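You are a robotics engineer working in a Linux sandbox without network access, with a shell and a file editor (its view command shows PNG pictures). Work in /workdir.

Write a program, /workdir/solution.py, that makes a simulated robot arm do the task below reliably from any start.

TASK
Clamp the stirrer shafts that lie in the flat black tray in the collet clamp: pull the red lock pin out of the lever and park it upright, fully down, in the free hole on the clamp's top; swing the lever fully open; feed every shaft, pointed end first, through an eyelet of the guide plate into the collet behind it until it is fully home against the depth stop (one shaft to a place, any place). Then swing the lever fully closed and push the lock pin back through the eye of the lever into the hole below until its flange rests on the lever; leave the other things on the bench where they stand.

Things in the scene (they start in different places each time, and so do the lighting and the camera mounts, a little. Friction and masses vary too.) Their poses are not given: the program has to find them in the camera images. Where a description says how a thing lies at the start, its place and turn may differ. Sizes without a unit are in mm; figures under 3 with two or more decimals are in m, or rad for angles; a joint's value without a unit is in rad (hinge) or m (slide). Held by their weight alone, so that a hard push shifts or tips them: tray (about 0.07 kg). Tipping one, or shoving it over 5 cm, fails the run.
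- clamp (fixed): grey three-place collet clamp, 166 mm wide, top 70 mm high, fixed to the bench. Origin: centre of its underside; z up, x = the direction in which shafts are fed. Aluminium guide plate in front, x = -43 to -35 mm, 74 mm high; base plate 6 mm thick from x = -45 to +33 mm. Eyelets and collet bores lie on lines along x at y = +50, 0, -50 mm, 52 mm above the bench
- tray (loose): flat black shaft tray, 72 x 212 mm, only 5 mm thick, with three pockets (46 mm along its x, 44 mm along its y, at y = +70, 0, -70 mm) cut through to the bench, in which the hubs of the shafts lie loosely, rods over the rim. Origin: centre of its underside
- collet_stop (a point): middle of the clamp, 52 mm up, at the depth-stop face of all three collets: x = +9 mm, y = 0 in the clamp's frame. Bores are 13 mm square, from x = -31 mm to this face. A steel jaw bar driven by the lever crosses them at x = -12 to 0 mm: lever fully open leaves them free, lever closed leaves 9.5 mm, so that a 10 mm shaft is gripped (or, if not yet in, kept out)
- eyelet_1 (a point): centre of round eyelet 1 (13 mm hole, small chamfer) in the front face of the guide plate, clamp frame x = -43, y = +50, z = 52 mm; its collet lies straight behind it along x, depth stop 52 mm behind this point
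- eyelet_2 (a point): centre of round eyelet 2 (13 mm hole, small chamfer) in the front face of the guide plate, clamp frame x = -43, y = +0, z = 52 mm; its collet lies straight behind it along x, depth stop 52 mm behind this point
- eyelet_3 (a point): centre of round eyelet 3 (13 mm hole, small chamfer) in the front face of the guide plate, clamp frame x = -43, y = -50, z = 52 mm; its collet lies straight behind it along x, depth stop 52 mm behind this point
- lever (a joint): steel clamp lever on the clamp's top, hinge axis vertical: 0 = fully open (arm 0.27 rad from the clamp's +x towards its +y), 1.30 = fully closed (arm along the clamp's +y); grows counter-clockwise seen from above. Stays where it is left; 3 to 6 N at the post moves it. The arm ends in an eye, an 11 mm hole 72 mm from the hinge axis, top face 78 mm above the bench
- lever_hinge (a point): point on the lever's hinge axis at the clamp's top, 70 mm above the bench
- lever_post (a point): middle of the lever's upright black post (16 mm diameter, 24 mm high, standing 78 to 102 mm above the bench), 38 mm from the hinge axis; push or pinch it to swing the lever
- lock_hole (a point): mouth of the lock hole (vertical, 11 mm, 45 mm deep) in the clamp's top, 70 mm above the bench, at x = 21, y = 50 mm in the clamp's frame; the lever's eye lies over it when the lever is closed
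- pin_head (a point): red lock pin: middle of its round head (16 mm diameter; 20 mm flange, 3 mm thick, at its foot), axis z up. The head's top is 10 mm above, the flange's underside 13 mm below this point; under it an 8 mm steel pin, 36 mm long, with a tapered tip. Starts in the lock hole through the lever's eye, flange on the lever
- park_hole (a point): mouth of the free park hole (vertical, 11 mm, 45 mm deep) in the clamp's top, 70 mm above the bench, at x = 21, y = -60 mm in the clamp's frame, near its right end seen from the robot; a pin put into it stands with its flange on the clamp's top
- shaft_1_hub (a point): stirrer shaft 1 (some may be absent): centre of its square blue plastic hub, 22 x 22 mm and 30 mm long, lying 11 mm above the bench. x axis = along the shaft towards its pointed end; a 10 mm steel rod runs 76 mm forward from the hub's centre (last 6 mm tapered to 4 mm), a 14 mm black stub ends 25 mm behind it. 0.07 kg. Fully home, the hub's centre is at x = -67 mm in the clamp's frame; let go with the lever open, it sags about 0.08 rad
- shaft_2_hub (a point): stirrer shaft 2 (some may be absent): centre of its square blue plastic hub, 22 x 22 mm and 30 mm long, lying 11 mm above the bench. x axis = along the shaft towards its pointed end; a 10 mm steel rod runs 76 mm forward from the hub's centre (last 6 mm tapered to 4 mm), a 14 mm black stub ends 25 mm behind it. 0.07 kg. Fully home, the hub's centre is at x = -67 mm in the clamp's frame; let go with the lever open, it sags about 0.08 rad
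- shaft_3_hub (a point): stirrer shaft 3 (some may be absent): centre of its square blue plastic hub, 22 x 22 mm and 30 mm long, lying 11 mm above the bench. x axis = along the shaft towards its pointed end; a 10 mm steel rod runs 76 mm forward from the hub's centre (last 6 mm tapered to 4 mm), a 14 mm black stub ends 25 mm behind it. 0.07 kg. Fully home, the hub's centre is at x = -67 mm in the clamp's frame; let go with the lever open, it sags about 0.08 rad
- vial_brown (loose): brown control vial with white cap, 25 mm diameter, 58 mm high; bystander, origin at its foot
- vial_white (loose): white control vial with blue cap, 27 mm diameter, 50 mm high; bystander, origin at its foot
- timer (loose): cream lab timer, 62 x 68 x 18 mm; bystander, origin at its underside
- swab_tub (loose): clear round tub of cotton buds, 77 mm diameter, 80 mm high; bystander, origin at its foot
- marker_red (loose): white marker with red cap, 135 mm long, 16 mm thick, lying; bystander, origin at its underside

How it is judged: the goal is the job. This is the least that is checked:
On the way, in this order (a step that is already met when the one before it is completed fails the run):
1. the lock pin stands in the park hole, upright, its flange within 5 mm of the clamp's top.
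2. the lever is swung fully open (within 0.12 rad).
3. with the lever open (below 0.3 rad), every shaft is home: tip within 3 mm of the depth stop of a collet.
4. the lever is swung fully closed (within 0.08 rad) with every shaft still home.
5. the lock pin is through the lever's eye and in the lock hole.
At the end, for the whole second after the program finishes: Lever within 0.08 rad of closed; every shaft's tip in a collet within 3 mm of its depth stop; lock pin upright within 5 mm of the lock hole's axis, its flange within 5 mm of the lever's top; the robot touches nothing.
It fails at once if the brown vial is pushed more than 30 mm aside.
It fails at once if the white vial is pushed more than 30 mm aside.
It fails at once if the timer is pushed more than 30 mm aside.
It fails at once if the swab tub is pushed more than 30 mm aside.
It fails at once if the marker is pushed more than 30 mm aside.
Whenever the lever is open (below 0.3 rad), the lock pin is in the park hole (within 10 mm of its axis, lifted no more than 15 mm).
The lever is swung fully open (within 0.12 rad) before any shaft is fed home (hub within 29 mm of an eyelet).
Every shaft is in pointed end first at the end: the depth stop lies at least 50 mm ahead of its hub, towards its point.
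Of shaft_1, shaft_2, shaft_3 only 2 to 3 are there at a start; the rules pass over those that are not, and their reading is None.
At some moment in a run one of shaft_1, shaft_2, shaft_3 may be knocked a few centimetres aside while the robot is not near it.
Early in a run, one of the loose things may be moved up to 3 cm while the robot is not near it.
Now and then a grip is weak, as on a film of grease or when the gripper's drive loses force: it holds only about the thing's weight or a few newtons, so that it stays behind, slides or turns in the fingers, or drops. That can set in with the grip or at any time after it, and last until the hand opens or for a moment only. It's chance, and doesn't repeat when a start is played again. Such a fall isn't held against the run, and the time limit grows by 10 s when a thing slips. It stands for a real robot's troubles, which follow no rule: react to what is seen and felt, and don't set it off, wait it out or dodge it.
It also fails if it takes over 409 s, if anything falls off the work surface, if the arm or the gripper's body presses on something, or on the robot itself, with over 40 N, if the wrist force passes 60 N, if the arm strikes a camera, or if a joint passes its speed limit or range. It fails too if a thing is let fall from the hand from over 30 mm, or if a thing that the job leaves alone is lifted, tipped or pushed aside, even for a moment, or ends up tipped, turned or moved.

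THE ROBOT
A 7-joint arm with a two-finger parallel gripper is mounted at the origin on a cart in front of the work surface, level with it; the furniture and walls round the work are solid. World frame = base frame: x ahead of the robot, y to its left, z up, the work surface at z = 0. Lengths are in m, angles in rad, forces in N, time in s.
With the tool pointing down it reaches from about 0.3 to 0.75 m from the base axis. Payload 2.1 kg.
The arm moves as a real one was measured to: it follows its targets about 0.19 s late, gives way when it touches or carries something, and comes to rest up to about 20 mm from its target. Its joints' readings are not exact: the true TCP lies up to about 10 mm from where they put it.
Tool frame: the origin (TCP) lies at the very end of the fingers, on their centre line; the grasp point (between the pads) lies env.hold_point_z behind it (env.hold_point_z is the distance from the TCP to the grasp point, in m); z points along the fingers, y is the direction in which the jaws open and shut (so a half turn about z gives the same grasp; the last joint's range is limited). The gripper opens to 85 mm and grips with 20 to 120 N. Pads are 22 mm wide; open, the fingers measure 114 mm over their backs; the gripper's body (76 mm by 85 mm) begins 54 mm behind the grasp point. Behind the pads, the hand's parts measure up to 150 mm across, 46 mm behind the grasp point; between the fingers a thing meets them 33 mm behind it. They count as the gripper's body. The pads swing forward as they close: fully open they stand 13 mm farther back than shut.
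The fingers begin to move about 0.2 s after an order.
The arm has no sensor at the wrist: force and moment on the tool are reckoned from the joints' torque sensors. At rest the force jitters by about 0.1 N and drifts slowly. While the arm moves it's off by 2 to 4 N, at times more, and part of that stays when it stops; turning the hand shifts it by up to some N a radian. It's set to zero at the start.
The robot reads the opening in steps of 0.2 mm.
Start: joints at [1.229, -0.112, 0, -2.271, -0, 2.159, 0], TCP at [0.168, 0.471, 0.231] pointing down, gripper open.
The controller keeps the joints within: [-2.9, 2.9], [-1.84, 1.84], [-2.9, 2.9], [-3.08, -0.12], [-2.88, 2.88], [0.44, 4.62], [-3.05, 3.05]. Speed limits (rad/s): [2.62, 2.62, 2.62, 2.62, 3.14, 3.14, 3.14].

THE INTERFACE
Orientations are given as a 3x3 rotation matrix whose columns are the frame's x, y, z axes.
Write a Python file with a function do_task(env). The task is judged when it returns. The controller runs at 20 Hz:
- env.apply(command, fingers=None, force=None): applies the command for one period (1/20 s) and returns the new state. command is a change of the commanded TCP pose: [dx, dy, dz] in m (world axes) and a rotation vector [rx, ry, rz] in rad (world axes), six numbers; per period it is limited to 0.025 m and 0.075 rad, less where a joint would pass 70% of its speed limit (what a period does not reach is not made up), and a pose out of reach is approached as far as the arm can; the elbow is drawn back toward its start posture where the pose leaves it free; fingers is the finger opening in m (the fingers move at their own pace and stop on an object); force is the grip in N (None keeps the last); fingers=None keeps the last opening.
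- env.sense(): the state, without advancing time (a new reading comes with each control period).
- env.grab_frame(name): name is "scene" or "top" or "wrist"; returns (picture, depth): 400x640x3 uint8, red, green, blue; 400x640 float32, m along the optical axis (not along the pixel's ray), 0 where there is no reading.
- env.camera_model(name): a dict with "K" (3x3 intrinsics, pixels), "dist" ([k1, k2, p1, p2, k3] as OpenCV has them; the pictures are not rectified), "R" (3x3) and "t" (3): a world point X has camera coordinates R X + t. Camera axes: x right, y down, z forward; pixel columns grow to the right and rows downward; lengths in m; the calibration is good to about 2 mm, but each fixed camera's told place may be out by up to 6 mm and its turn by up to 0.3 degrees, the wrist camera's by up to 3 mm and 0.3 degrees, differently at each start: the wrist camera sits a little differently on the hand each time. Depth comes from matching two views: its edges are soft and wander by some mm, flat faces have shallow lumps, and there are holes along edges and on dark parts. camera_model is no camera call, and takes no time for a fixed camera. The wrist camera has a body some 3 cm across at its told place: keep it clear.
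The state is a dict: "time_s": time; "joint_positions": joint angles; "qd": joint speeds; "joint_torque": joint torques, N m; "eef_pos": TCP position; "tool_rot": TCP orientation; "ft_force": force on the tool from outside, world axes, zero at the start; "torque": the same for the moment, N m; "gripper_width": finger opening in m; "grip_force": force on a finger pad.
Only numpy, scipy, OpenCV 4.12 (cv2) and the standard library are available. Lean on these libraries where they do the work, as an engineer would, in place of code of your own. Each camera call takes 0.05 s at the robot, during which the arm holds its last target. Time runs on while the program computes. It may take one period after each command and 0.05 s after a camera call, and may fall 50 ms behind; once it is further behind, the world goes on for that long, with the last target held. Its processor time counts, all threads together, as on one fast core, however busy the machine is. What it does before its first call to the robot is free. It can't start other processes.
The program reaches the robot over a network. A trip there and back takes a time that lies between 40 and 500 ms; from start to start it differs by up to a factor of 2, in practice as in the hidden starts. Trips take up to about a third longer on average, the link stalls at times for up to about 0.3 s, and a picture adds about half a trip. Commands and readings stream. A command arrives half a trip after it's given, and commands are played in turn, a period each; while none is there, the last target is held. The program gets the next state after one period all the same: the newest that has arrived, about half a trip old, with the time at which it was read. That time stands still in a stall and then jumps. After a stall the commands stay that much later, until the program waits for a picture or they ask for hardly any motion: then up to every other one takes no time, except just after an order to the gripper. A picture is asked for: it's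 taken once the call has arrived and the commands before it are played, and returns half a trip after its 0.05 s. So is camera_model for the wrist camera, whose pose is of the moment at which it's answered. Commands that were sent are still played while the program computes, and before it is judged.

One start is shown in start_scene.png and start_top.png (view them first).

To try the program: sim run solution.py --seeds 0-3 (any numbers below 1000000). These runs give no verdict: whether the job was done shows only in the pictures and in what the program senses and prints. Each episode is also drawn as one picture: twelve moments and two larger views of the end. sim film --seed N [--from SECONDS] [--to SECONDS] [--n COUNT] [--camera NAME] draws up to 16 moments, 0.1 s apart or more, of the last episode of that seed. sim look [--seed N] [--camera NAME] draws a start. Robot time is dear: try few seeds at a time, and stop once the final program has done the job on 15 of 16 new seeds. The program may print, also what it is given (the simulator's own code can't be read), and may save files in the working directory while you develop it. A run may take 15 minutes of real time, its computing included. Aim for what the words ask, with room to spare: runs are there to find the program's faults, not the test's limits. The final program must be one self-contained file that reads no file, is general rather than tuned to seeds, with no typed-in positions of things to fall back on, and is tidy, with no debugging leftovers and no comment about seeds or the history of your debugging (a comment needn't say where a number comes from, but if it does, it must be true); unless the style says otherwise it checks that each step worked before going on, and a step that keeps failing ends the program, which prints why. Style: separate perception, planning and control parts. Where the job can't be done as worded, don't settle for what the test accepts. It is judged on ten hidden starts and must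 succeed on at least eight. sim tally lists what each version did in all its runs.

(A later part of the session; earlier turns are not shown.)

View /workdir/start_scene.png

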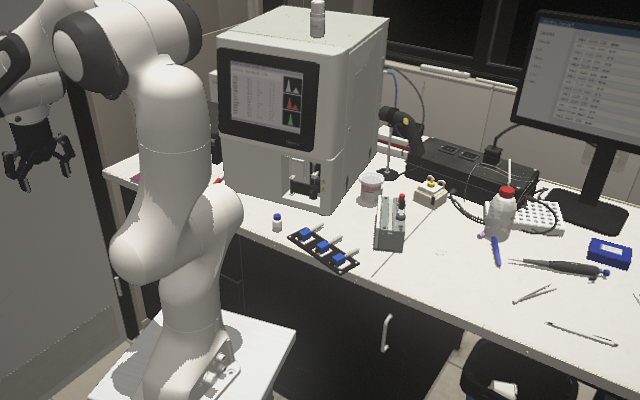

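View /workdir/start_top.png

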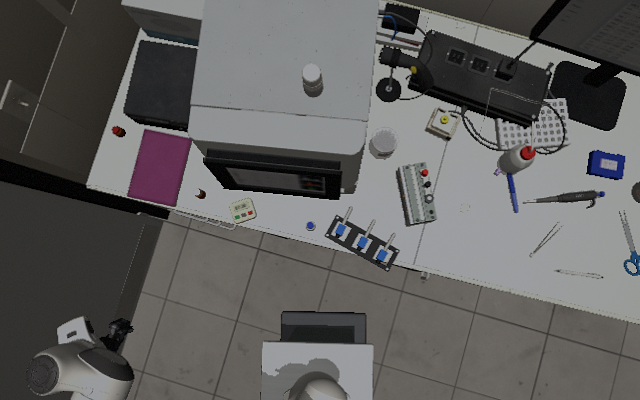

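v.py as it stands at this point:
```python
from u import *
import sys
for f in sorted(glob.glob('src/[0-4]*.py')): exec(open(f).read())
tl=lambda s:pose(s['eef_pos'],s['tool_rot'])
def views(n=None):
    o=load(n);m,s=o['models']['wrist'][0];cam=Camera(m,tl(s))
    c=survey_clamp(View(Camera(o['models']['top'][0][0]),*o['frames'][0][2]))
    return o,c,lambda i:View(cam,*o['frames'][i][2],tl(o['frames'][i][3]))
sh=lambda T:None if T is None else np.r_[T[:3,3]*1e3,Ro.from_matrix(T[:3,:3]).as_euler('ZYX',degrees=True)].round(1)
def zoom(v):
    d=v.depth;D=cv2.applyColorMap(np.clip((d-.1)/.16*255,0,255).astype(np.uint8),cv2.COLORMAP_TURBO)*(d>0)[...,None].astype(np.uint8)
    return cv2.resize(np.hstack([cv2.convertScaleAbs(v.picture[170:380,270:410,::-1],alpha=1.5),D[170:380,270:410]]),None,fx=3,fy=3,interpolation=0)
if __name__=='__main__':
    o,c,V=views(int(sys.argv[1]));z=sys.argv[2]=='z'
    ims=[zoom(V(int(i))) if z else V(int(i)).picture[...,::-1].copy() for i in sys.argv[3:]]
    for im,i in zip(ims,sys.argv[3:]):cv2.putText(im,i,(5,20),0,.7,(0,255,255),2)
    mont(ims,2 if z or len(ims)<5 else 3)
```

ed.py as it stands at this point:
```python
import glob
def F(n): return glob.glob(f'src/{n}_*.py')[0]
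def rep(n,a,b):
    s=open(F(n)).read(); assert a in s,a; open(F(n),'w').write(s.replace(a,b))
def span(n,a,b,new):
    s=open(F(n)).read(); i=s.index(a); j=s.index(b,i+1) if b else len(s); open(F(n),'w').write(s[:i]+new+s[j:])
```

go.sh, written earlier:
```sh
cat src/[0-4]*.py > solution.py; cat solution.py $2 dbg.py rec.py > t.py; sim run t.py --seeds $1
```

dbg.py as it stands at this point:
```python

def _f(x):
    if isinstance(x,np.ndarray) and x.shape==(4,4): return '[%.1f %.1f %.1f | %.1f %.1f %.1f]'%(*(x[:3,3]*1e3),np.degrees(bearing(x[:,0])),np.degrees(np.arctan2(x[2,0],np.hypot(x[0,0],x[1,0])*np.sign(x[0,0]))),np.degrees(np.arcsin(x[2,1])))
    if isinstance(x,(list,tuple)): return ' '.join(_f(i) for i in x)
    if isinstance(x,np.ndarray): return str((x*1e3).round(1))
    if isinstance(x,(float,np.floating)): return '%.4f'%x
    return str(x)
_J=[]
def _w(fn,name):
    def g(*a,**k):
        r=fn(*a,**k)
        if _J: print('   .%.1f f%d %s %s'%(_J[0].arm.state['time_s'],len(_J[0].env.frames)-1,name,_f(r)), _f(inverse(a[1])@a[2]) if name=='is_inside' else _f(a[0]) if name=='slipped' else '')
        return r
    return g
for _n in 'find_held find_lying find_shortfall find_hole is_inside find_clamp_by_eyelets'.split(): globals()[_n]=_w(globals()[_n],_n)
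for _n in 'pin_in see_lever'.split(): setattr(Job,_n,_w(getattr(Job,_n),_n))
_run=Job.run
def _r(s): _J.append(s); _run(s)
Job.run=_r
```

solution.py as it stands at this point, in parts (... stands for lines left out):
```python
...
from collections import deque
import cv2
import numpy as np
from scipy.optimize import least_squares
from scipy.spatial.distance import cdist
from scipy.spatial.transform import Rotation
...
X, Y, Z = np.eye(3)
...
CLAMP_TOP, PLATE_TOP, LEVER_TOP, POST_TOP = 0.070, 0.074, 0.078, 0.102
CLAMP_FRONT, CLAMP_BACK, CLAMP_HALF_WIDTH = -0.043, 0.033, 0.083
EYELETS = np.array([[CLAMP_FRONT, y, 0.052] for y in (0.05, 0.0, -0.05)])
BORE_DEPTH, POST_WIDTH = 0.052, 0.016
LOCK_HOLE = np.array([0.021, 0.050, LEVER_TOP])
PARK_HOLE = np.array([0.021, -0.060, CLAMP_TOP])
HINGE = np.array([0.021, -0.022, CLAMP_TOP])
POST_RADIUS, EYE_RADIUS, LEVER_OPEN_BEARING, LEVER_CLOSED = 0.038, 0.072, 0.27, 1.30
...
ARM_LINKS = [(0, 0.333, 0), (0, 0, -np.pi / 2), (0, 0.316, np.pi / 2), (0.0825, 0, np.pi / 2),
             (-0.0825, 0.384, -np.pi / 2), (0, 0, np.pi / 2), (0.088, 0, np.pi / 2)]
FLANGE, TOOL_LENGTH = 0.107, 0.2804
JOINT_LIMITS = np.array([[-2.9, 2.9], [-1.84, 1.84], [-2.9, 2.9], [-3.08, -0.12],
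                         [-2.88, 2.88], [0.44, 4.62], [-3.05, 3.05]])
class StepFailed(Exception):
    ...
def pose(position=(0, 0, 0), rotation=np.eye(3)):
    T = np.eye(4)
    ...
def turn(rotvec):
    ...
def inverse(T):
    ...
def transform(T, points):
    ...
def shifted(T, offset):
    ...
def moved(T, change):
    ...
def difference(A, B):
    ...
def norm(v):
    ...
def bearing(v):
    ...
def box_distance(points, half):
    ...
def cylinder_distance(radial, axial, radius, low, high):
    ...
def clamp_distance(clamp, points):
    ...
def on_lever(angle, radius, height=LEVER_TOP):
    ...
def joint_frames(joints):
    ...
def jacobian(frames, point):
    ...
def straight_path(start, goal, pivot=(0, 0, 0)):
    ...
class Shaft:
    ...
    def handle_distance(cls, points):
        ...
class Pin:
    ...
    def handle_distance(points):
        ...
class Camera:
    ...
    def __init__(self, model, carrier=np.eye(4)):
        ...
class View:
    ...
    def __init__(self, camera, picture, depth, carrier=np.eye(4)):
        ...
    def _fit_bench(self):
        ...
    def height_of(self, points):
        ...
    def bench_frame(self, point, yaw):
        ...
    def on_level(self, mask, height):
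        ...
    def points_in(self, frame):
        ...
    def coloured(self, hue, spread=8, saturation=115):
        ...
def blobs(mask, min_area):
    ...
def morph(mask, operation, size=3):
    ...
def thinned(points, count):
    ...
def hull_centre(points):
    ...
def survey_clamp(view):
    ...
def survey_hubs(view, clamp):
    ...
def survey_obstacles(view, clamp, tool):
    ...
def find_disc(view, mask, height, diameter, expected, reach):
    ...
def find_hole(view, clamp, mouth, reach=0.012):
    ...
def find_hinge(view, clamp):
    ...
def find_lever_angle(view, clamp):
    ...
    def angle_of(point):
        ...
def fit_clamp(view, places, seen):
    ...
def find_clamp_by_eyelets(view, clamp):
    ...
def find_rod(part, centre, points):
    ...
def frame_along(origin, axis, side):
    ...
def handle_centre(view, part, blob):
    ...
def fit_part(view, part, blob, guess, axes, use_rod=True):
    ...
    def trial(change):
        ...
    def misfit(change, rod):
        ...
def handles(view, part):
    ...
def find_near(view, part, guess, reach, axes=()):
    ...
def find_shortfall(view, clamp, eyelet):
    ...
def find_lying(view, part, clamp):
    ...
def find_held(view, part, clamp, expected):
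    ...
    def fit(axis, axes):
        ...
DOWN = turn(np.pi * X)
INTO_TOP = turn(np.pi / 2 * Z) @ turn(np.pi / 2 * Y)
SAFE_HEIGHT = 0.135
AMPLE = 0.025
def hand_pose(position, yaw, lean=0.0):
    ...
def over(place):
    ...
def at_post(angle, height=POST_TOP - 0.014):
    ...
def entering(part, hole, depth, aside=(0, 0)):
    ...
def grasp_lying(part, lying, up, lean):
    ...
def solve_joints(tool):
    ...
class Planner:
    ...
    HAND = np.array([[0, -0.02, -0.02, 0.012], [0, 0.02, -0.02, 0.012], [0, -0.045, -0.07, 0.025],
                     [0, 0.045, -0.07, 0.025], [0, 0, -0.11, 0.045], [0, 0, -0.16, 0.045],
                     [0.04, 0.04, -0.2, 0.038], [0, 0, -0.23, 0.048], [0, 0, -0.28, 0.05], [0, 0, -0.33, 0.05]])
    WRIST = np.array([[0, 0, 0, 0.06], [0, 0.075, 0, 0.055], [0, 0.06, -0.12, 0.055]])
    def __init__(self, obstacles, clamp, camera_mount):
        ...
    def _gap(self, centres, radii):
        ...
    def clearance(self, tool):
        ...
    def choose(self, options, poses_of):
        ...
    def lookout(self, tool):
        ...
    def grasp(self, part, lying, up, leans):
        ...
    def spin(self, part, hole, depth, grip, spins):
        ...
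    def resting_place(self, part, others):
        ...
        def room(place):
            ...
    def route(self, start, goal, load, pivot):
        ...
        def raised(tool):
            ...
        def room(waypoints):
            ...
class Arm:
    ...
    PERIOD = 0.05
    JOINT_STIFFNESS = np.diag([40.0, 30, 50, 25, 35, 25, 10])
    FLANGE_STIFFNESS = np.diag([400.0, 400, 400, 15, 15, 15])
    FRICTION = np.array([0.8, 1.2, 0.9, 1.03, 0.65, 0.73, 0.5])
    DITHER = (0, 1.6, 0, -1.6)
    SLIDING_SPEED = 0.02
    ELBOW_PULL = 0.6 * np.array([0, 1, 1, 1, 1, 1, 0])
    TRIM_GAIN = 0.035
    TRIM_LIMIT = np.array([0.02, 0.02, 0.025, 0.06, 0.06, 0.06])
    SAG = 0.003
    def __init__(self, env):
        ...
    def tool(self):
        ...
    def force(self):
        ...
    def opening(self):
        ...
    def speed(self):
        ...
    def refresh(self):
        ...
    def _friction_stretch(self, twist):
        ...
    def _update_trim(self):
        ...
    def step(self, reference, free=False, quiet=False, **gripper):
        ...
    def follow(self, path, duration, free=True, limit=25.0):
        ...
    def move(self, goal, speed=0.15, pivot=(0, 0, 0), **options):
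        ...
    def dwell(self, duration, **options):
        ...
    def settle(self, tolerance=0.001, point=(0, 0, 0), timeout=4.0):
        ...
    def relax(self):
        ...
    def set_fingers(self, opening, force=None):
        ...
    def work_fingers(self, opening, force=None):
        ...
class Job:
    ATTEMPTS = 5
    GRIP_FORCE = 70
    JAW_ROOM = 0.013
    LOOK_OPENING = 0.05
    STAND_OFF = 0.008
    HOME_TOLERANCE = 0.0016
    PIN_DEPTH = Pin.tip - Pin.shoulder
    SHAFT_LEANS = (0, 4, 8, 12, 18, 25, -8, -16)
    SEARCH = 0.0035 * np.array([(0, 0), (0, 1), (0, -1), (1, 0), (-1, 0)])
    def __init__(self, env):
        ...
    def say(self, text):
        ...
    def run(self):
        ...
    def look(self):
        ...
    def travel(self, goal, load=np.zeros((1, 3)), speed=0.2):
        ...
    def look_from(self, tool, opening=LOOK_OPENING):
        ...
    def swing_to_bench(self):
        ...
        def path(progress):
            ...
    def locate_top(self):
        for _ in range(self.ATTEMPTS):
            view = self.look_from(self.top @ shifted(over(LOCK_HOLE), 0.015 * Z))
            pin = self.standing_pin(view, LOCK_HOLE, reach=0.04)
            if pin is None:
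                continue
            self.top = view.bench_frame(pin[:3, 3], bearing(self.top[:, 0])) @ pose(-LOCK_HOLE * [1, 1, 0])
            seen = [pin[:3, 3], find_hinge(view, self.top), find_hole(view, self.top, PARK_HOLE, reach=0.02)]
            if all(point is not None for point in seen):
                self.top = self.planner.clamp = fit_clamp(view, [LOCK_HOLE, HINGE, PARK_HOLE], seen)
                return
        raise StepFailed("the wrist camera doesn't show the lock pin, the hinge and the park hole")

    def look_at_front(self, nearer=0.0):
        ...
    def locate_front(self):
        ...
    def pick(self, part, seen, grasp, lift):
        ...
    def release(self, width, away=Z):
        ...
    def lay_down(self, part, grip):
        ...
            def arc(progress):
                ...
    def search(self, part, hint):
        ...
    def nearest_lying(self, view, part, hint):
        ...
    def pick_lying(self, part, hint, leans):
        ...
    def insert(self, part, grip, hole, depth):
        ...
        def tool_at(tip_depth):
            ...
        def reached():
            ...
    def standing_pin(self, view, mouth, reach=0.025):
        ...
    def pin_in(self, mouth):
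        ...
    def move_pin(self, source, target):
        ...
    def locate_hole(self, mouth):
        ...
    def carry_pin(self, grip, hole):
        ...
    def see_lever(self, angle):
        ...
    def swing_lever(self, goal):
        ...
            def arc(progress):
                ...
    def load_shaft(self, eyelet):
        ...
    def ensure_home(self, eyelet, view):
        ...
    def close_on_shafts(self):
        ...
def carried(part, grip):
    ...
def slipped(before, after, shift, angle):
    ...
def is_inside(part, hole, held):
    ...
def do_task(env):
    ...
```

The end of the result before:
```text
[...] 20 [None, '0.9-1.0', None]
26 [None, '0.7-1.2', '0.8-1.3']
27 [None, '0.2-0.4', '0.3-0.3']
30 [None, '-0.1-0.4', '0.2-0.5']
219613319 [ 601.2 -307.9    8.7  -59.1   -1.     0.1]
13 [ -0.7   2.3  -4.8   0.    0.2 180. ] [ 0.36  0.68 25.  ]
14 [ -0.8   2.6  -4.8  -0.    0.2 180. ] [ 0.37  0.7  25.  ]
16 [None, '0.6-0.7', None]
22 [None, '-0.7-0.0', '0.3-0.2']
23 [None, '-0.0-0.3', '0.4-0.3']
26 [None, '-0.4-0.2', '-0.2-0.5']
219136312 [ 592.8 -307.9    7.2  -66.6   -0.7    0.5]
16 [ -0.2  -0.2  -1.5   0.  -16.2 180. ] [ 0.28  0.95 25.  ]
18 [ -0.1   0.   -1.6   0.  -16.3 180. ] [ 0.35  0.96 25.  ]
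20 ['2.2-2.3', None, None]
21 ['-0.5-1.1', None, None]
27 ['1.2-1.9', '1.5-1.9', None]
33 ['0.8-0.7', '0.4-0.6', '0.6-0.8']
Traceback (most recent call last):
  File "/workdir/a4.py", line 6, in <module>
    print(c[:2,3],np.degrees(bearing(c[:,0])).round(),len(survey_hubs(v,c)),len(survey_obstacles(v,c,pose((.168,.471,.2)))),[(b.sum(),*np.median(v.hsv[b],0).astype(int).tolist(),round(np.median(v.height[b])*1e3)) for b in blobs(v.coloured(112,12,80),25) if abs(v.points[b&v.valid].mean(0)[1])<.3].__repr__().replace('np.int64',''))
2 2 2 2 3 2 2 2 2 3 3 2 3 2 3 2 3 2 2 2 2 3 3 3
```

```bash
cd /workdir; sed -i 's/return o,c,lambda i:View(cam,\*o\[.frames.\]\[i\]\[2\],tl(o\[.frames.\]\[i\]\[3\]))/def V(i):\n        f=o["frames"][i];v=View(cam,*f[2],tl(f[3]));v.picture=f[2][0];return v\n    return o,c,V/' v.py; cat > pl.py <<'E'
from v import *
ims=[]
for a in sys.argv[1:]:
    n,i,j=map(int,a.split(','));o,c,V=views(n);v=V(i)
    L=o['log'][o['frames'][i][1]:o['frames'][j][1]];t=np.array([l[3]['time_s'] for l in L]);P=np.array([l[3]['eef_pos'] for l in L]);Q=np.array([l[3]['joint_positions'] for l in L]);print(Q[len(Q)//2])
    ims.append(np.vstack([plot(t,y,w=620,h=220) for y in(v.height_of(P)*1e3,(P[:,:2]-np.median(P[:,:2],0))*1e3,(Q-Q[0])*1e3,[l[3]['ft_force'] for l in L],[(l[3]['gripper_width']*1e3,l[3]['grip_force']) for l in L])]))
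mont(ims,len(ims),'m2.png')
E
python3 pl.py 219540006,24,25 219540006,18,19 219987796,12,13; python3 v.py 219987796 f 11 12 13 17 18 19
```

View /workdir/m.png

View /workdir/m2.png

```text
[-0.3321  0.3671 -0.0028 -2.3136 -0.0253  2.695  -0.1016]
[-0.344   0.308   0.0038 -2.3512 -0.0273  2.6725 -0.0601]
[-0.4198  0.2856  0.0146 -2.4634 -0.0318  2.7611 -0.106 ]
```

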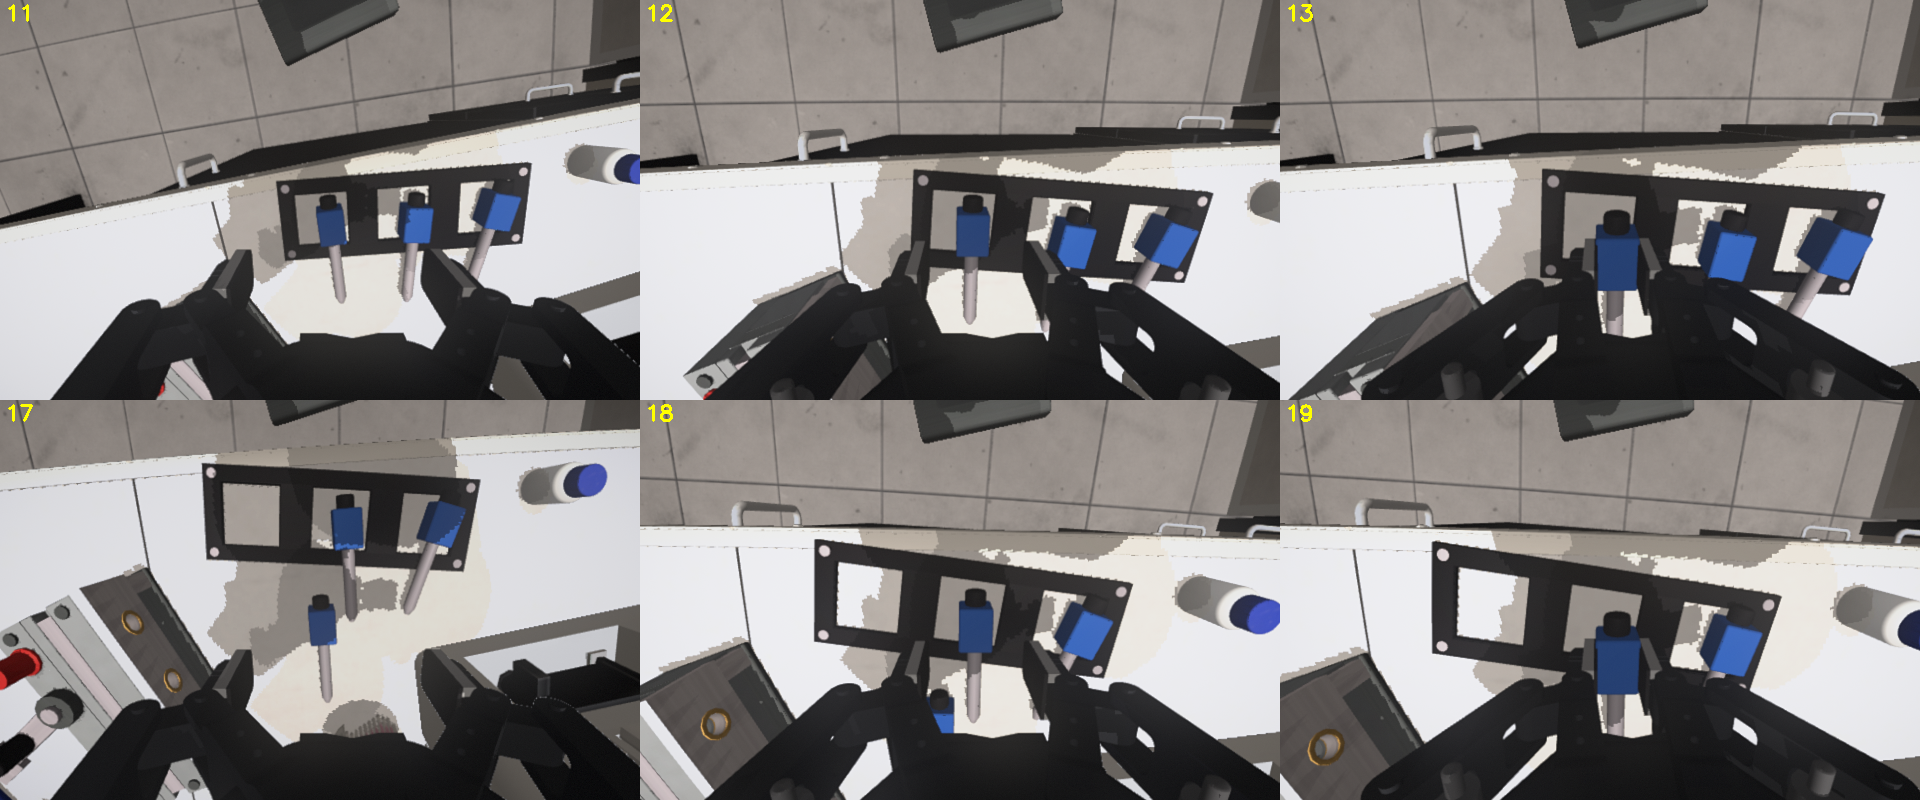

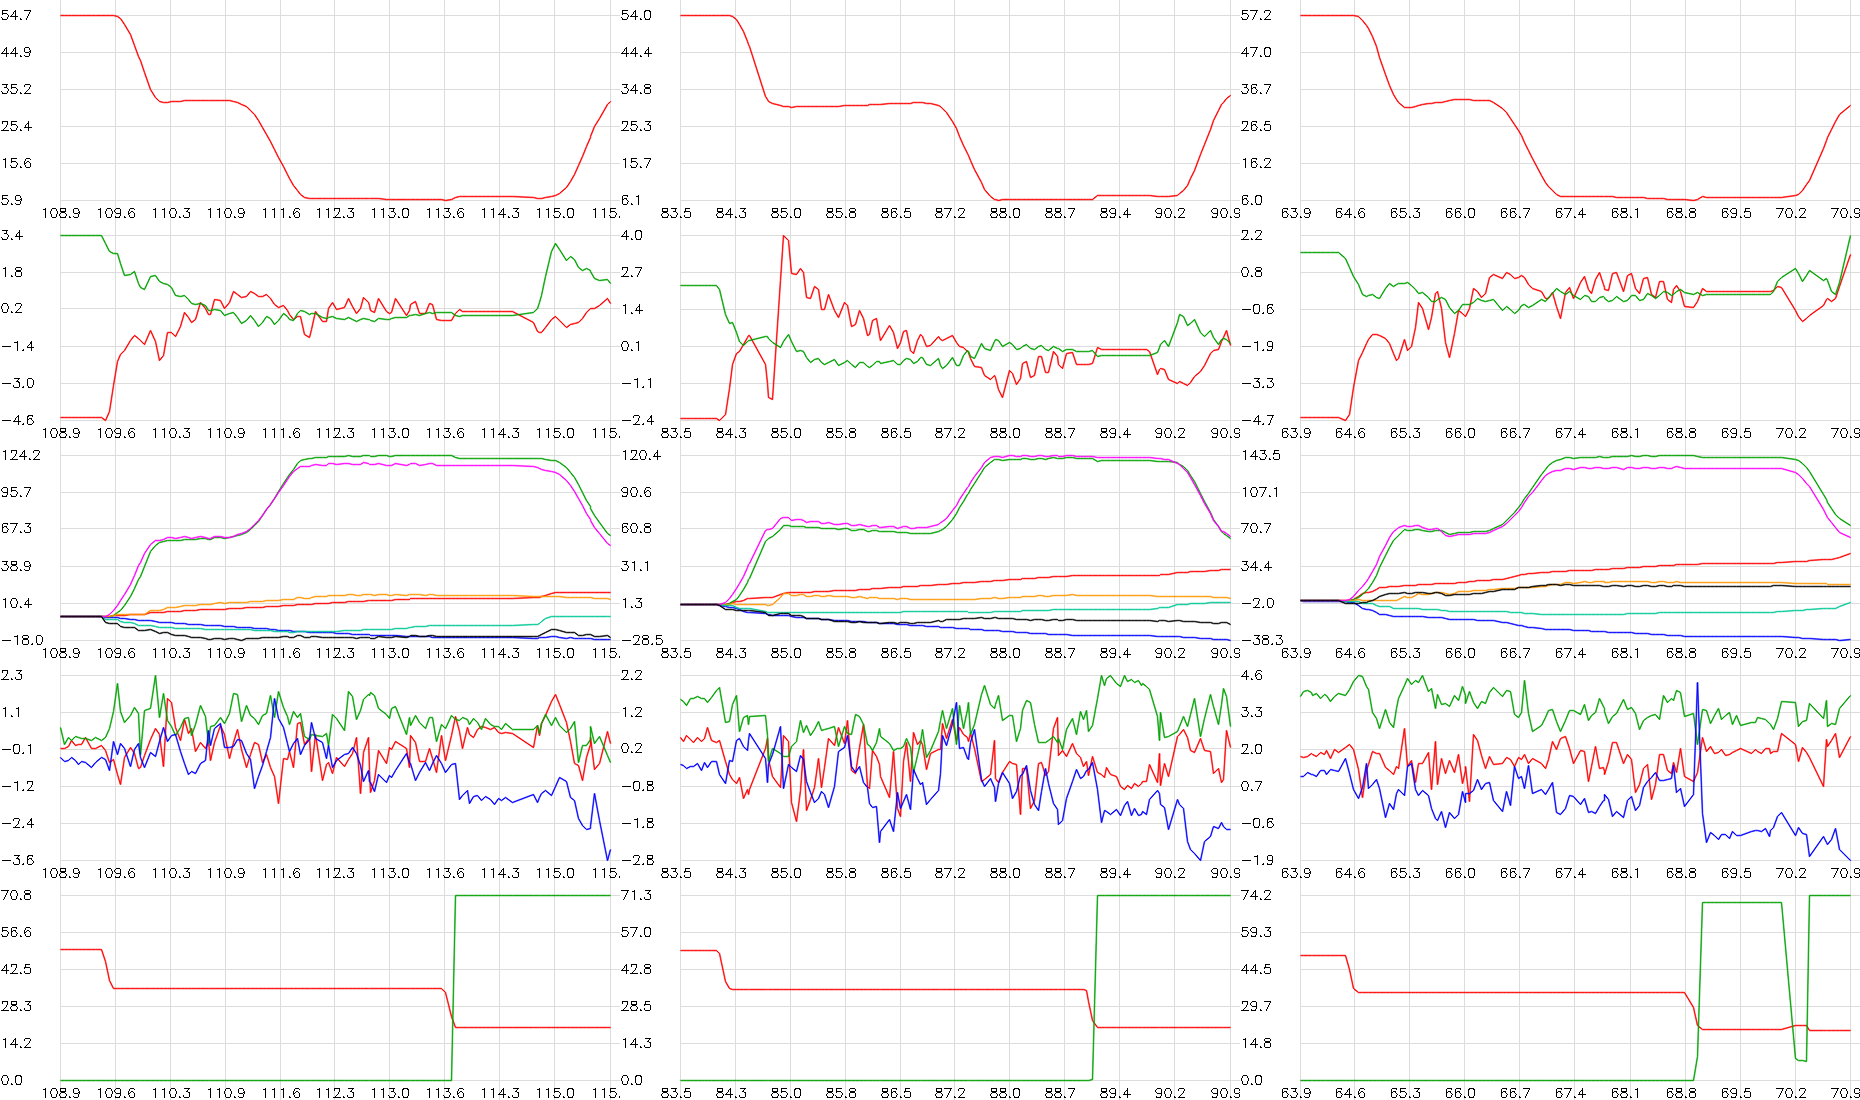

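```bash
cd /workdir; python3 - <<'E'
from ed import *
rep(2,"    def _gap",'''    def register(self, clamp):
        """Shift the obstacles, seen by the top camera, to agree with where the arm finds the clamp."""
        self.obstacles = self.obstacles + (clamp - self.clamp)[:3, 3]
        self.clamp = clamp

    def _gap''')
rep(4,"self.top = self.planner.clamp = fit_clamp(view, [LOCK_HOLE, HINGE, PARK_HOLE], seen)\n","self.top = fit_clamp(view, [LOCK_HOLE, HINGE, PARK_HOLE], seen)\n                self.planner.register(self.top)\n")
E
python3 -c "
from v import *
for n,fs in((219987796,(17,18,32,44,45,46)),(219540006,(11,17,18,24,30))):
  o,c,V=views(n)
  for i in fs:print(i,[sh(T) for T in find_lying(V(i),Shaft,c)])
"; sed -i "s/find_shortfall find_hole is_inside/find_shortfall is_inside/; s/'pin_in see_lever'/'pin_in'/" dbg.py; sh go.sh 4,14,20,23
```

```text
17 [array([486.9, -59.1,  13.8, -31.6,   1. ,   5. ]), array([ 469.1, -129. ,   14.2,  -11.2,   -0.6,    2.4]), array([ 539.3, -169.4,   15.6,  -12.5,   -0.8,   -0.6])]
18 [array([ 469. , -128.1,   14.3,  -11.3,   -0.8,   -0.2])]
32 [array([486.2, -61.3,  13.8, -24.7,   0.9,   4. ]), array([ 538.4, -169.8,   37.5,  -10.8,   -0.8,   -1.1])]
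44 []
45 [array([ 529.4, -260.6,   54.2,   16.7,   -7.5,   -3.3]), array([ 578.7, -252.5,   55.1,  -75.9,  -22.4,   14.4]), array([ 547.3, -173.5,   15.1,  -13.5,   -0.5,    1.8])]
46 [array([ 543.9, -172.5,   16.8,  -13.4,   -0.9,   -1.6])]
11 [array([ 378.6, -188.3,   16.3,  -43.3,    1. ,    0.8])]
17 [array([482.9, -98.6,  15.9, -36.6,  -0.5,   3.3]), array([ 489. , -172.2,   16.8,  -15.2,   -0.8,   -0.4])]
18 [array([482.7, -98. ,  15.8, -36.6,  -0.9,   2.5]), array([ 489.3, -171.3,   16.7,  -15.5,   -0.8,   -0.2])]
24 [array([482.8, -97.8,  15.9, -36.3,  -0.4,   3.6]), array([ 491.4, -170.7,   16.7,  -12.6,   -0.7,    0.3])]
30 [array([481.9, -96.7,  15.9, -40.2,  -0.8,   3.1]), array([ 483.1, -169.6,   16.8,  -16.7,   -0.7,   -0.6])]
seed 4: ran (207.85 s, 2.07 s of it while the program computed)
  peaks (forces smoothed over 0.04 s; joint_speed as a share of its limit): {'wrist_N': 9.85, 'joint_speed': 0.27}
  printed:
       0.0 s  found the clamp and 3 shafts
       .12.1 f3 pin_in [591.2 -340.3 96.3 | -39.9 -89.0 -0.7] 0.0003 
       .20.6 f4 find_held [0.6 0.5 -5.0 | 0.0 90.0 -0.0] 
       .25.2 f5 find_held [0.6 0.6 -5.1 | 0.0 90.0 -0.0] 
       .34.6 f6 is_inside True [-13.6 -1.6 0.4 | -0.3 1.9 -0.1]
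       .39.2 f7 pin_in [484.0 -358.1 87.7 | -39.9 -89.0 -0.7] 0.0003 
      39.2 s  the lock pin is parked
      56.0 s  the lever is open (0.00 rad)
       .58.4 f10 find_clamp_by_eyelets [539.9 -326.8 5.8 | -81.4 0.8 0.4] 
       .61.7 f11 find_lying [486.8 -59.6 13.7 | -32.6 -0.6 4.7] [470.4 -125.1 14.2 | -24.8 0.8 4.7] [443.1 -189.9 14.7 | -15.4 0.7 -0.6] 
       .63.8 f12 find_lying [488.3 -56.7 13.1 | -113.9 173.6 -2.0] [468.3 -126.4 13.9 | 74.8 5.7 -1.8] [443.0 -189.5 14.2 | -15.5 1.0 0.0] 
       .71.8 f13 find_held [-0.2 0.2 -4.1 | 0.0 -0.1 -0.0] 
       .75.3 f14 find_held [-0.1 0.3 -4.2 | -0.0 0.1 0.0] 
       .83.4 f15 is_inside True [-25.5 0.9 -1.6 | -0.4 0.5 -0.3]
       .87.5 f16 find_shortfall -0.0001 
      87.5 s  shaft 1 of 3 is home
       .91.3 f17 find_lying [487.0 -59.1 14.4 | -30.8 -0.4 2.3] [469.6 -124.5 14.7 | -24.0 0.7 0.7] [579.8 -256.1 50.2 | 128.6 151.9 0.3] 
       .93.4 f18 find_lying [469.7 -123.7 14.4 | -23.8 0.9 -0.4] 
       .101.4 f19 find_held [-1.3 -0.1 -4.0 | 0.0 -0.2 -0.0] 
       .104.8 f20 find_held [-1.3 0.0 -4.1 | -0.0 0.0 -0.0] 
       .112.8 f21 is_inside True [-24.8 -0.1 -1.5 | -0.4 0.8 -0.5]
       .116.9 f22 find_shortfall -0.0001 
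     116.9 s  shaft 2 of 3 is home
       .120.6 f23 find_lying [529.9 -256.1 55.6 | -143.5 -173.3 11.3] [486.7 -58.7 15.3 | -27.0 -0.8 0.5] 
       .123.2 f24 find_lying [486.4 -58.0 14.8 | -26.2 -0.6 0.4] 
       .130.9 f25 find_held [-1.7 0.4 -4.3 | 0.0 5.6 0.0] 
       .134.2 f26 find_held [-1.9 0.5 -4.2 | 0.0 5.5 -0.0] 
       .144.7 f27 is_inside True [-24.8 -0.1 -1.0 | 0.4 0.4 -0.4]
       .148.7 f28 find_shortfall -0.0002 
     148.7 s  shaft 3 of 3 is home
       .150.7 f29 find_shortfall -0.0003 
       .150.7 f29 find_shortfall -0.0004 
       .150.7 f29 find_shortfall -0.0000 
     167.9 s  the lever is closed (1.30 rad)
       .172.0 f32 find_shortfall -0.0002 
       .172.0 f32 find_shortfall -0.0005 
       .172.0 f32 find_shortfall -0.0004 
       .178.8 f34 pin_in [484.0 -358.3 87.8 | -39.9 -89.0 -0.7] 0.0004 
       .186.9 f35 find_held [0.3 0.7 -5.2 | -180.0 90.0 0.0] 
       .191.5 f36 find_held [0.2 -0.1 -5.1 | -180.0 90.0 -0.0] 
       .201.1 f37 is_inside True [-13.2 -0.8 0.8 | -0.3 2.1 0.1]
       .205.7 f38 pin_in [592.1 -341.3 96.5 | -39.9 -89.0 -0.7] 0.0002 
     205.7 s  the lever is locked: done
    saved /workdir/d/r220705077.pkl
seed 14: ran (165.51 s, 1.51 s of it while the program computed)
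  peaks (forces smoothed over 0.04 s; joint_speed as a share of its limit): {'wrist_N': 9.5, 'joint_speed': 0.38}
  printed:
       0.0 s  found the clamp and 2 shafts
       .11.0 f3 pin_in [645.1 -311.3 99.0 | -51.3 -89.0 -1.0] 0.0008 
       .17.6 f4 find_held [-0.1 -0.4 -5.3 | 180.0 90.1 0.0] 
       .22.1 f5 find_held [-0.0 -0.6 -5.4 | 180.0 90.1 0.0] 
       .31.2 f6 is_inside True [-13.7 -2.3 0.9 | -0.4 1.8 -0.0]
       .35.5 f7 pin_in [550.0 -366.1 90.5 | -51.3 -89.0 -1.0] 0.0008 
      35.5 s  the lock pin is parked
      51.4 s  the lever is open (-0.01 rad)
       .53.6 f10 find_clamp_by_eyelets [591.8 -320.5 8.0 | -61.5 0.8 0.0] 
       .56.2 f11 find_lying [378.7 -188.5 16.3 | -43.0 -1.0 0.4] 
       .58.2 f12 find_lying [483.2 -99.9 15.8 | -36.3 0.1 1.1] [378.7 -187.9 16.4 | -42.8 -1.0 0.1] 
       .65.7 f13 find_held [-0.9 -0.5 -4.1 | 0.0 1.3 0.0] 
       .68.6 f14 find_held [-0.8 -0.4 -3.9 | -0.0 1.4 0.0] 
       .78.3 f15 is_inside True [-24.6 0.2 -0.6 | 0.0 -0.1 -0.5]
       .82.0 f16 find_shortfall -0.0002 
      82.0 s  shaft 1 of 2 is home
       .85.0 f17 find_lying [482.7 -98.1 16.6 | -36.4 0.8 0.4] 
       .87.4 f18 find_lying [482.5 -96.1 16.9 | -35.8 0.7 1.2] 
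       .95.2 f19 find_held [-1.9 -0.3 -1.7 | 0.0 12.2 -0.0] 
       .97.8 f20 find_held [-1.8 -0.4 -1.6 | -0.0 12.2 -0.0] 
       .105.6 f21 is_inside True [-24.8 1.5 -2.7 | -0.3 3.0 -0.1]
       .109.3 f22 find_shortfall -0.0006 
     109.3 s  shaft 2 of 2 is home
       .111.2 f23 find_shortfall -0.0001 
       .111.2 f23 find_shortfall -0.0003 
     127.7 s  the lever is closed (1.29 rad)
       .131.7 f26 find_shortfall -0.0006 
       .131.7 f26 find_shortfall -0.0004 
       .138.0 f28 pin_in [549.9 -366.3 90.4 | -51.3 -89.0 -1.0] 0.0009 
       .145.4 f29 find_held [0.7 -0.5 -5.6 | 180.0 90.2 -0.0] 
       .149.8 f30 find_held [0.6 -0.7 -5.6 | -180.0 90.2 0.0] 
       .159.1 f31 is_inside True [-13.8 -0.9 1.0 | -0.3 2.8 0.1]
       .163.5 f32 pin_in [645.8 -312.7 99.0 | -51.3 -89.0 -1.0] 0.0006 
     163.5 s  the lever is locked: done
    saved /workdir/d/r220577884.pkl
seed 20: ran (168.99 s, 1.48 s of it while the program computed)
  peaks (forces smoothed over 0.04 s; joint_speed as a share of its limit): {'wrist_N': 9.86, 'joint_speed': 0.54}
  printed:
       0.0 s  found the clamp and 2 shafts
       .11.1 f3 pin_in [591.8 -322.3 99.7 | -34.6 -89.0 -0.8] 0.0005 
       .17.5 f4 find_held [-0.3 0.2 -5.1 | -180.0 90.1 -0.0] 
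       .21.9 f5 find_held [-0.3 0.3 -5.3 | 180.0 90.1 0.0] 
       .31.5 f6 is_inside True [-14.0 -1.8 0.3 | -0.5 1.7 -0.2]
       .36.0 f7 pin_in [490.0 -361.6 91.2 | -34.6 -89.0 -0.8] 0.0006 
      36.0 s  the lock pin is parked
      52.0 s  the lever is open (-0.00 rad)
       .54.4 f10 find_clamp_by_eyelets [538.0 -321.0 9.1 | -70.2 1.0 0.1] 
       .57.2 f11 find_lying [486.3 -60.8 17.1 | -46.6 -0.4 0.4] [418.1 -172.7 17.9 | -44.9 -0.4 1.1] 
       .59.3 f12 find_lying [486.2 -59.7 17.0 | -46.5 -0.6 3.1] [418.0 -171.8 17.8 | -44.0 -0.4 0.6] 
       .66.6 f13 find_held [-0.8 0.1 -4.0 | -0.0 1.3 0.0] 
       .68.8 f14 find_held [-0.8 0.1 -3.9 | -0.0 1.0 -0.0] 
       .78.9 f15 is_inside True [-24.8 -0.8 -0.6 | 0.4 -0.1 -0.4]
       .82.7 f16 find_shortfall 0.0002 
      82.7 s  shaft 1 of 2 is home
       .86.0 f17 find_lying [486.4 -58.4 18.2 | -46.2 -0.4 3.4] 
       .89.0 f18 find_lying [485.4 -54.7 17.8 | -45.8 -0.7 0.2] 
       .95.8 f19 find_held [-1.9 0.2 -1.1 | 0.0 19.2 -0.0] 
       .98.8 f20 find_held [-1.9 0.1 -1.2 | 0.0 19.4 -0.0] 
       .108.9 f21 is_inside True [-26.5 0.5 -1.8 | 0.6 0.1 0.0]
       .112.8 f22 find_shortfall -0.0004 
     112.8 s  shaft 2 of 2 is home
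       .115.0 f23 find_shortfall -0.0000 
       .115.0 f23 find_shortfall -0.0003 
     131.4 s  the lever is closed (1.29 rad)
       .135.4 f26 find_shortfall -0.0003 
       .135.4 f26 find_shortfall -0.0006 
       .141.6 f28 pin_in [489.9 -361.9 91.2 | -34.6 -89.0 -0.8] 0.0007 
       .148.6 f29 find_held [-0.7 0.3 -5.2 | 180.0 90.1 -0.0] 
       .153.1 f30 find_held [-0.7 0.0 -5.2 | 180.0 90.1 -0.0] 
       .162.7 f31 is_inside True [-13.5 -1.3 0.8 | -0.4 1.3 0.1]
       .167.0 f32 pin_in [592.7 -323.6 99.8 | -34.6 -89.0 -0.8] 0.0005 
     167.0 s  the lever is locked: done
    saved /workdir/d/r220562752.pkl
seed 23: ran (221.12 s, 1.74 s of it while the program computed)
  peaks (forces smoothed over 0.04 s; joint_speed as a share of its limit): {'wrist_N': 8.49, 'joint_speed': 0.33}
  printed:
       0.0 s  found the clamp and 3 shafts
       .12.6 f3 pin_in [618.1 -376.0 101.3 | -37.0 -89.1 -0.6] 0.0006 
       .20.8 f4 find_held [0.2 0.2 -5.6 | 0.0 90.0 0.0] 
       .25.4 f5 find_held [0.3 -0.0 -5.4 | 0.0 90.0 0.0] 
       .36.3 f6 is_inside True [-14.3 -2.2 0.7 | -0.4 2.3 -0.1]
       .41.2 f7 pin_in [511.1 -395.7 92.7 | -37.0 -89.1 -0.6] 0.0007 
      41.2 s  the lock pin is parked
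      58.7 s  the lever is open (-0.01 rad)
       .61.2 f10 find_clamp_by_eyelets [565.9 -365.7 10.6 | -80.8 0.9 0.5] 
       .64.8 f11 find_lying [490.9 -94.2 18.4 | -28.8 -0.5 3.3] [454.6 -171.5 18.7 | -41.1 1.0 1.7] [420.9 -215.3 19.2 | -19.6 -0.7 -0.9] 
       .67.1 f12 find_lying [491.3 -93.6 18.5 | -27.6 -1.0 0.7] [420.9 -214.5 19.1 | -19.7 -0.8 0.4] [455.0 -171.4 18.8 | -40.8 1.1 1.9] 
       .75.5 f13 find_held [-1.6 -0.2 -8.0 | -0.0 1.4 0.0] 
       .79.2 f14 find_held [-1.7 -0.0 -8.0 | -0.0 1.5 -0.0] 
       .90.8 f15 is_inside True [-26.2 -1.0 0.2 | 0.1 -0.6 -0.8]
       .95.1 f16 find_shortfall 0.0003 
      95.1 s  shaft 1 of 3 is home
       .98.5 f17 find_lying [491.3 -92.9 19.0 | -28.4 -0.7 1.7] [453.8 -170.4 19.2 | -41.2 0.8 0.9] 
       .101.3 f18 find_lying [491.0 -92.7 18.8 | -27.8 -0.6 2.1] [453.7 -170.2 18.8 | -40.4 0.8 0.3] 
       .109.7 f19 find_held [-1.1 0.0 -6.6 | 0.0 0.0 0.0] 
       .112.7 f20 find_held [-1.0 -0.0 -6.6 | 0.0 0.2 0.0] 
       .124.2 f21 is_inside True [-25.0 -1.1 0.6 | 0.5 0.8 -0.5]
       .128.5 f22 find_shortfall 0.0000 
     128.5 s  shaft 2 of 3 is home
       .132.3 f23 find_lying [490.5 -91.4 19.4 | -28.0 -0.6 1.3] 
       .134.8 f24 find_lying [490.2 -89.7 19.5 | -28.1 -0.7 0.1] 
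       .143.6 f25 find_held [-1.1 -0.2 -4.1 | 0.0 9.6 -0.0] 
       .146.8 f26 find_held [-1.0 0.1 -4.1 | 0.0 9.5 -0.0] 
       .155.2 f27 is_inside True [-25.6 1.5 -1.3 | -0.5 0.6 -0.3]
       .159.6 f28 find_shortfall -0.0001 
     159.6 s  shaft 3 of 3 is home
       .162.0 f29 find_shortfall 0.0000 
       .162.0 f29 find_shortfall -0.0002 
       .162.0 f29 find_shortfall -0.0000 
     179.8 s  the lever is closed (1.29 rad)
       .184.0 f32 find_shortfall -0.0008 
       .184.0 f32 find_shortfall -0.0006 
       .184.0 f32 find_shortfall -0.0007 
       .191.2 f34 pin_in [511.3 -395.6 92.6 | -37.0 -89.1 -0.6] 0.0007 
       .199.6 f35 find_held [-0.6 -0.1 -5.4 | -180.0 90.2 0.0] 
       .204.3 f36 find_held [-0.7 -0.2 -5.4 | -180.0 90.2 0.0] 
       .213.8 f37 is_inside True [-13.9 -0.8 1.1 | -0.3 1.7 0.1]
       .218.9 f38 pin_in [618.8 -377.3 101.4 | -37.0 -89.1 -0.6] 0.0006 
     218.9 s  the lever is locked: done
    saved /workdir/d/r220735223.pkl
seed 4 drawn, picture: /workdir/pics/film_39_4.png
seed 14 drawn, picture: /workdir/pics/film_39_14.png
seed 20 drawn, picture: /workdir/pics/film_39_20.png
seed 23 drawn, picture: /workdir/pics/film_39_23.png
4 run
```

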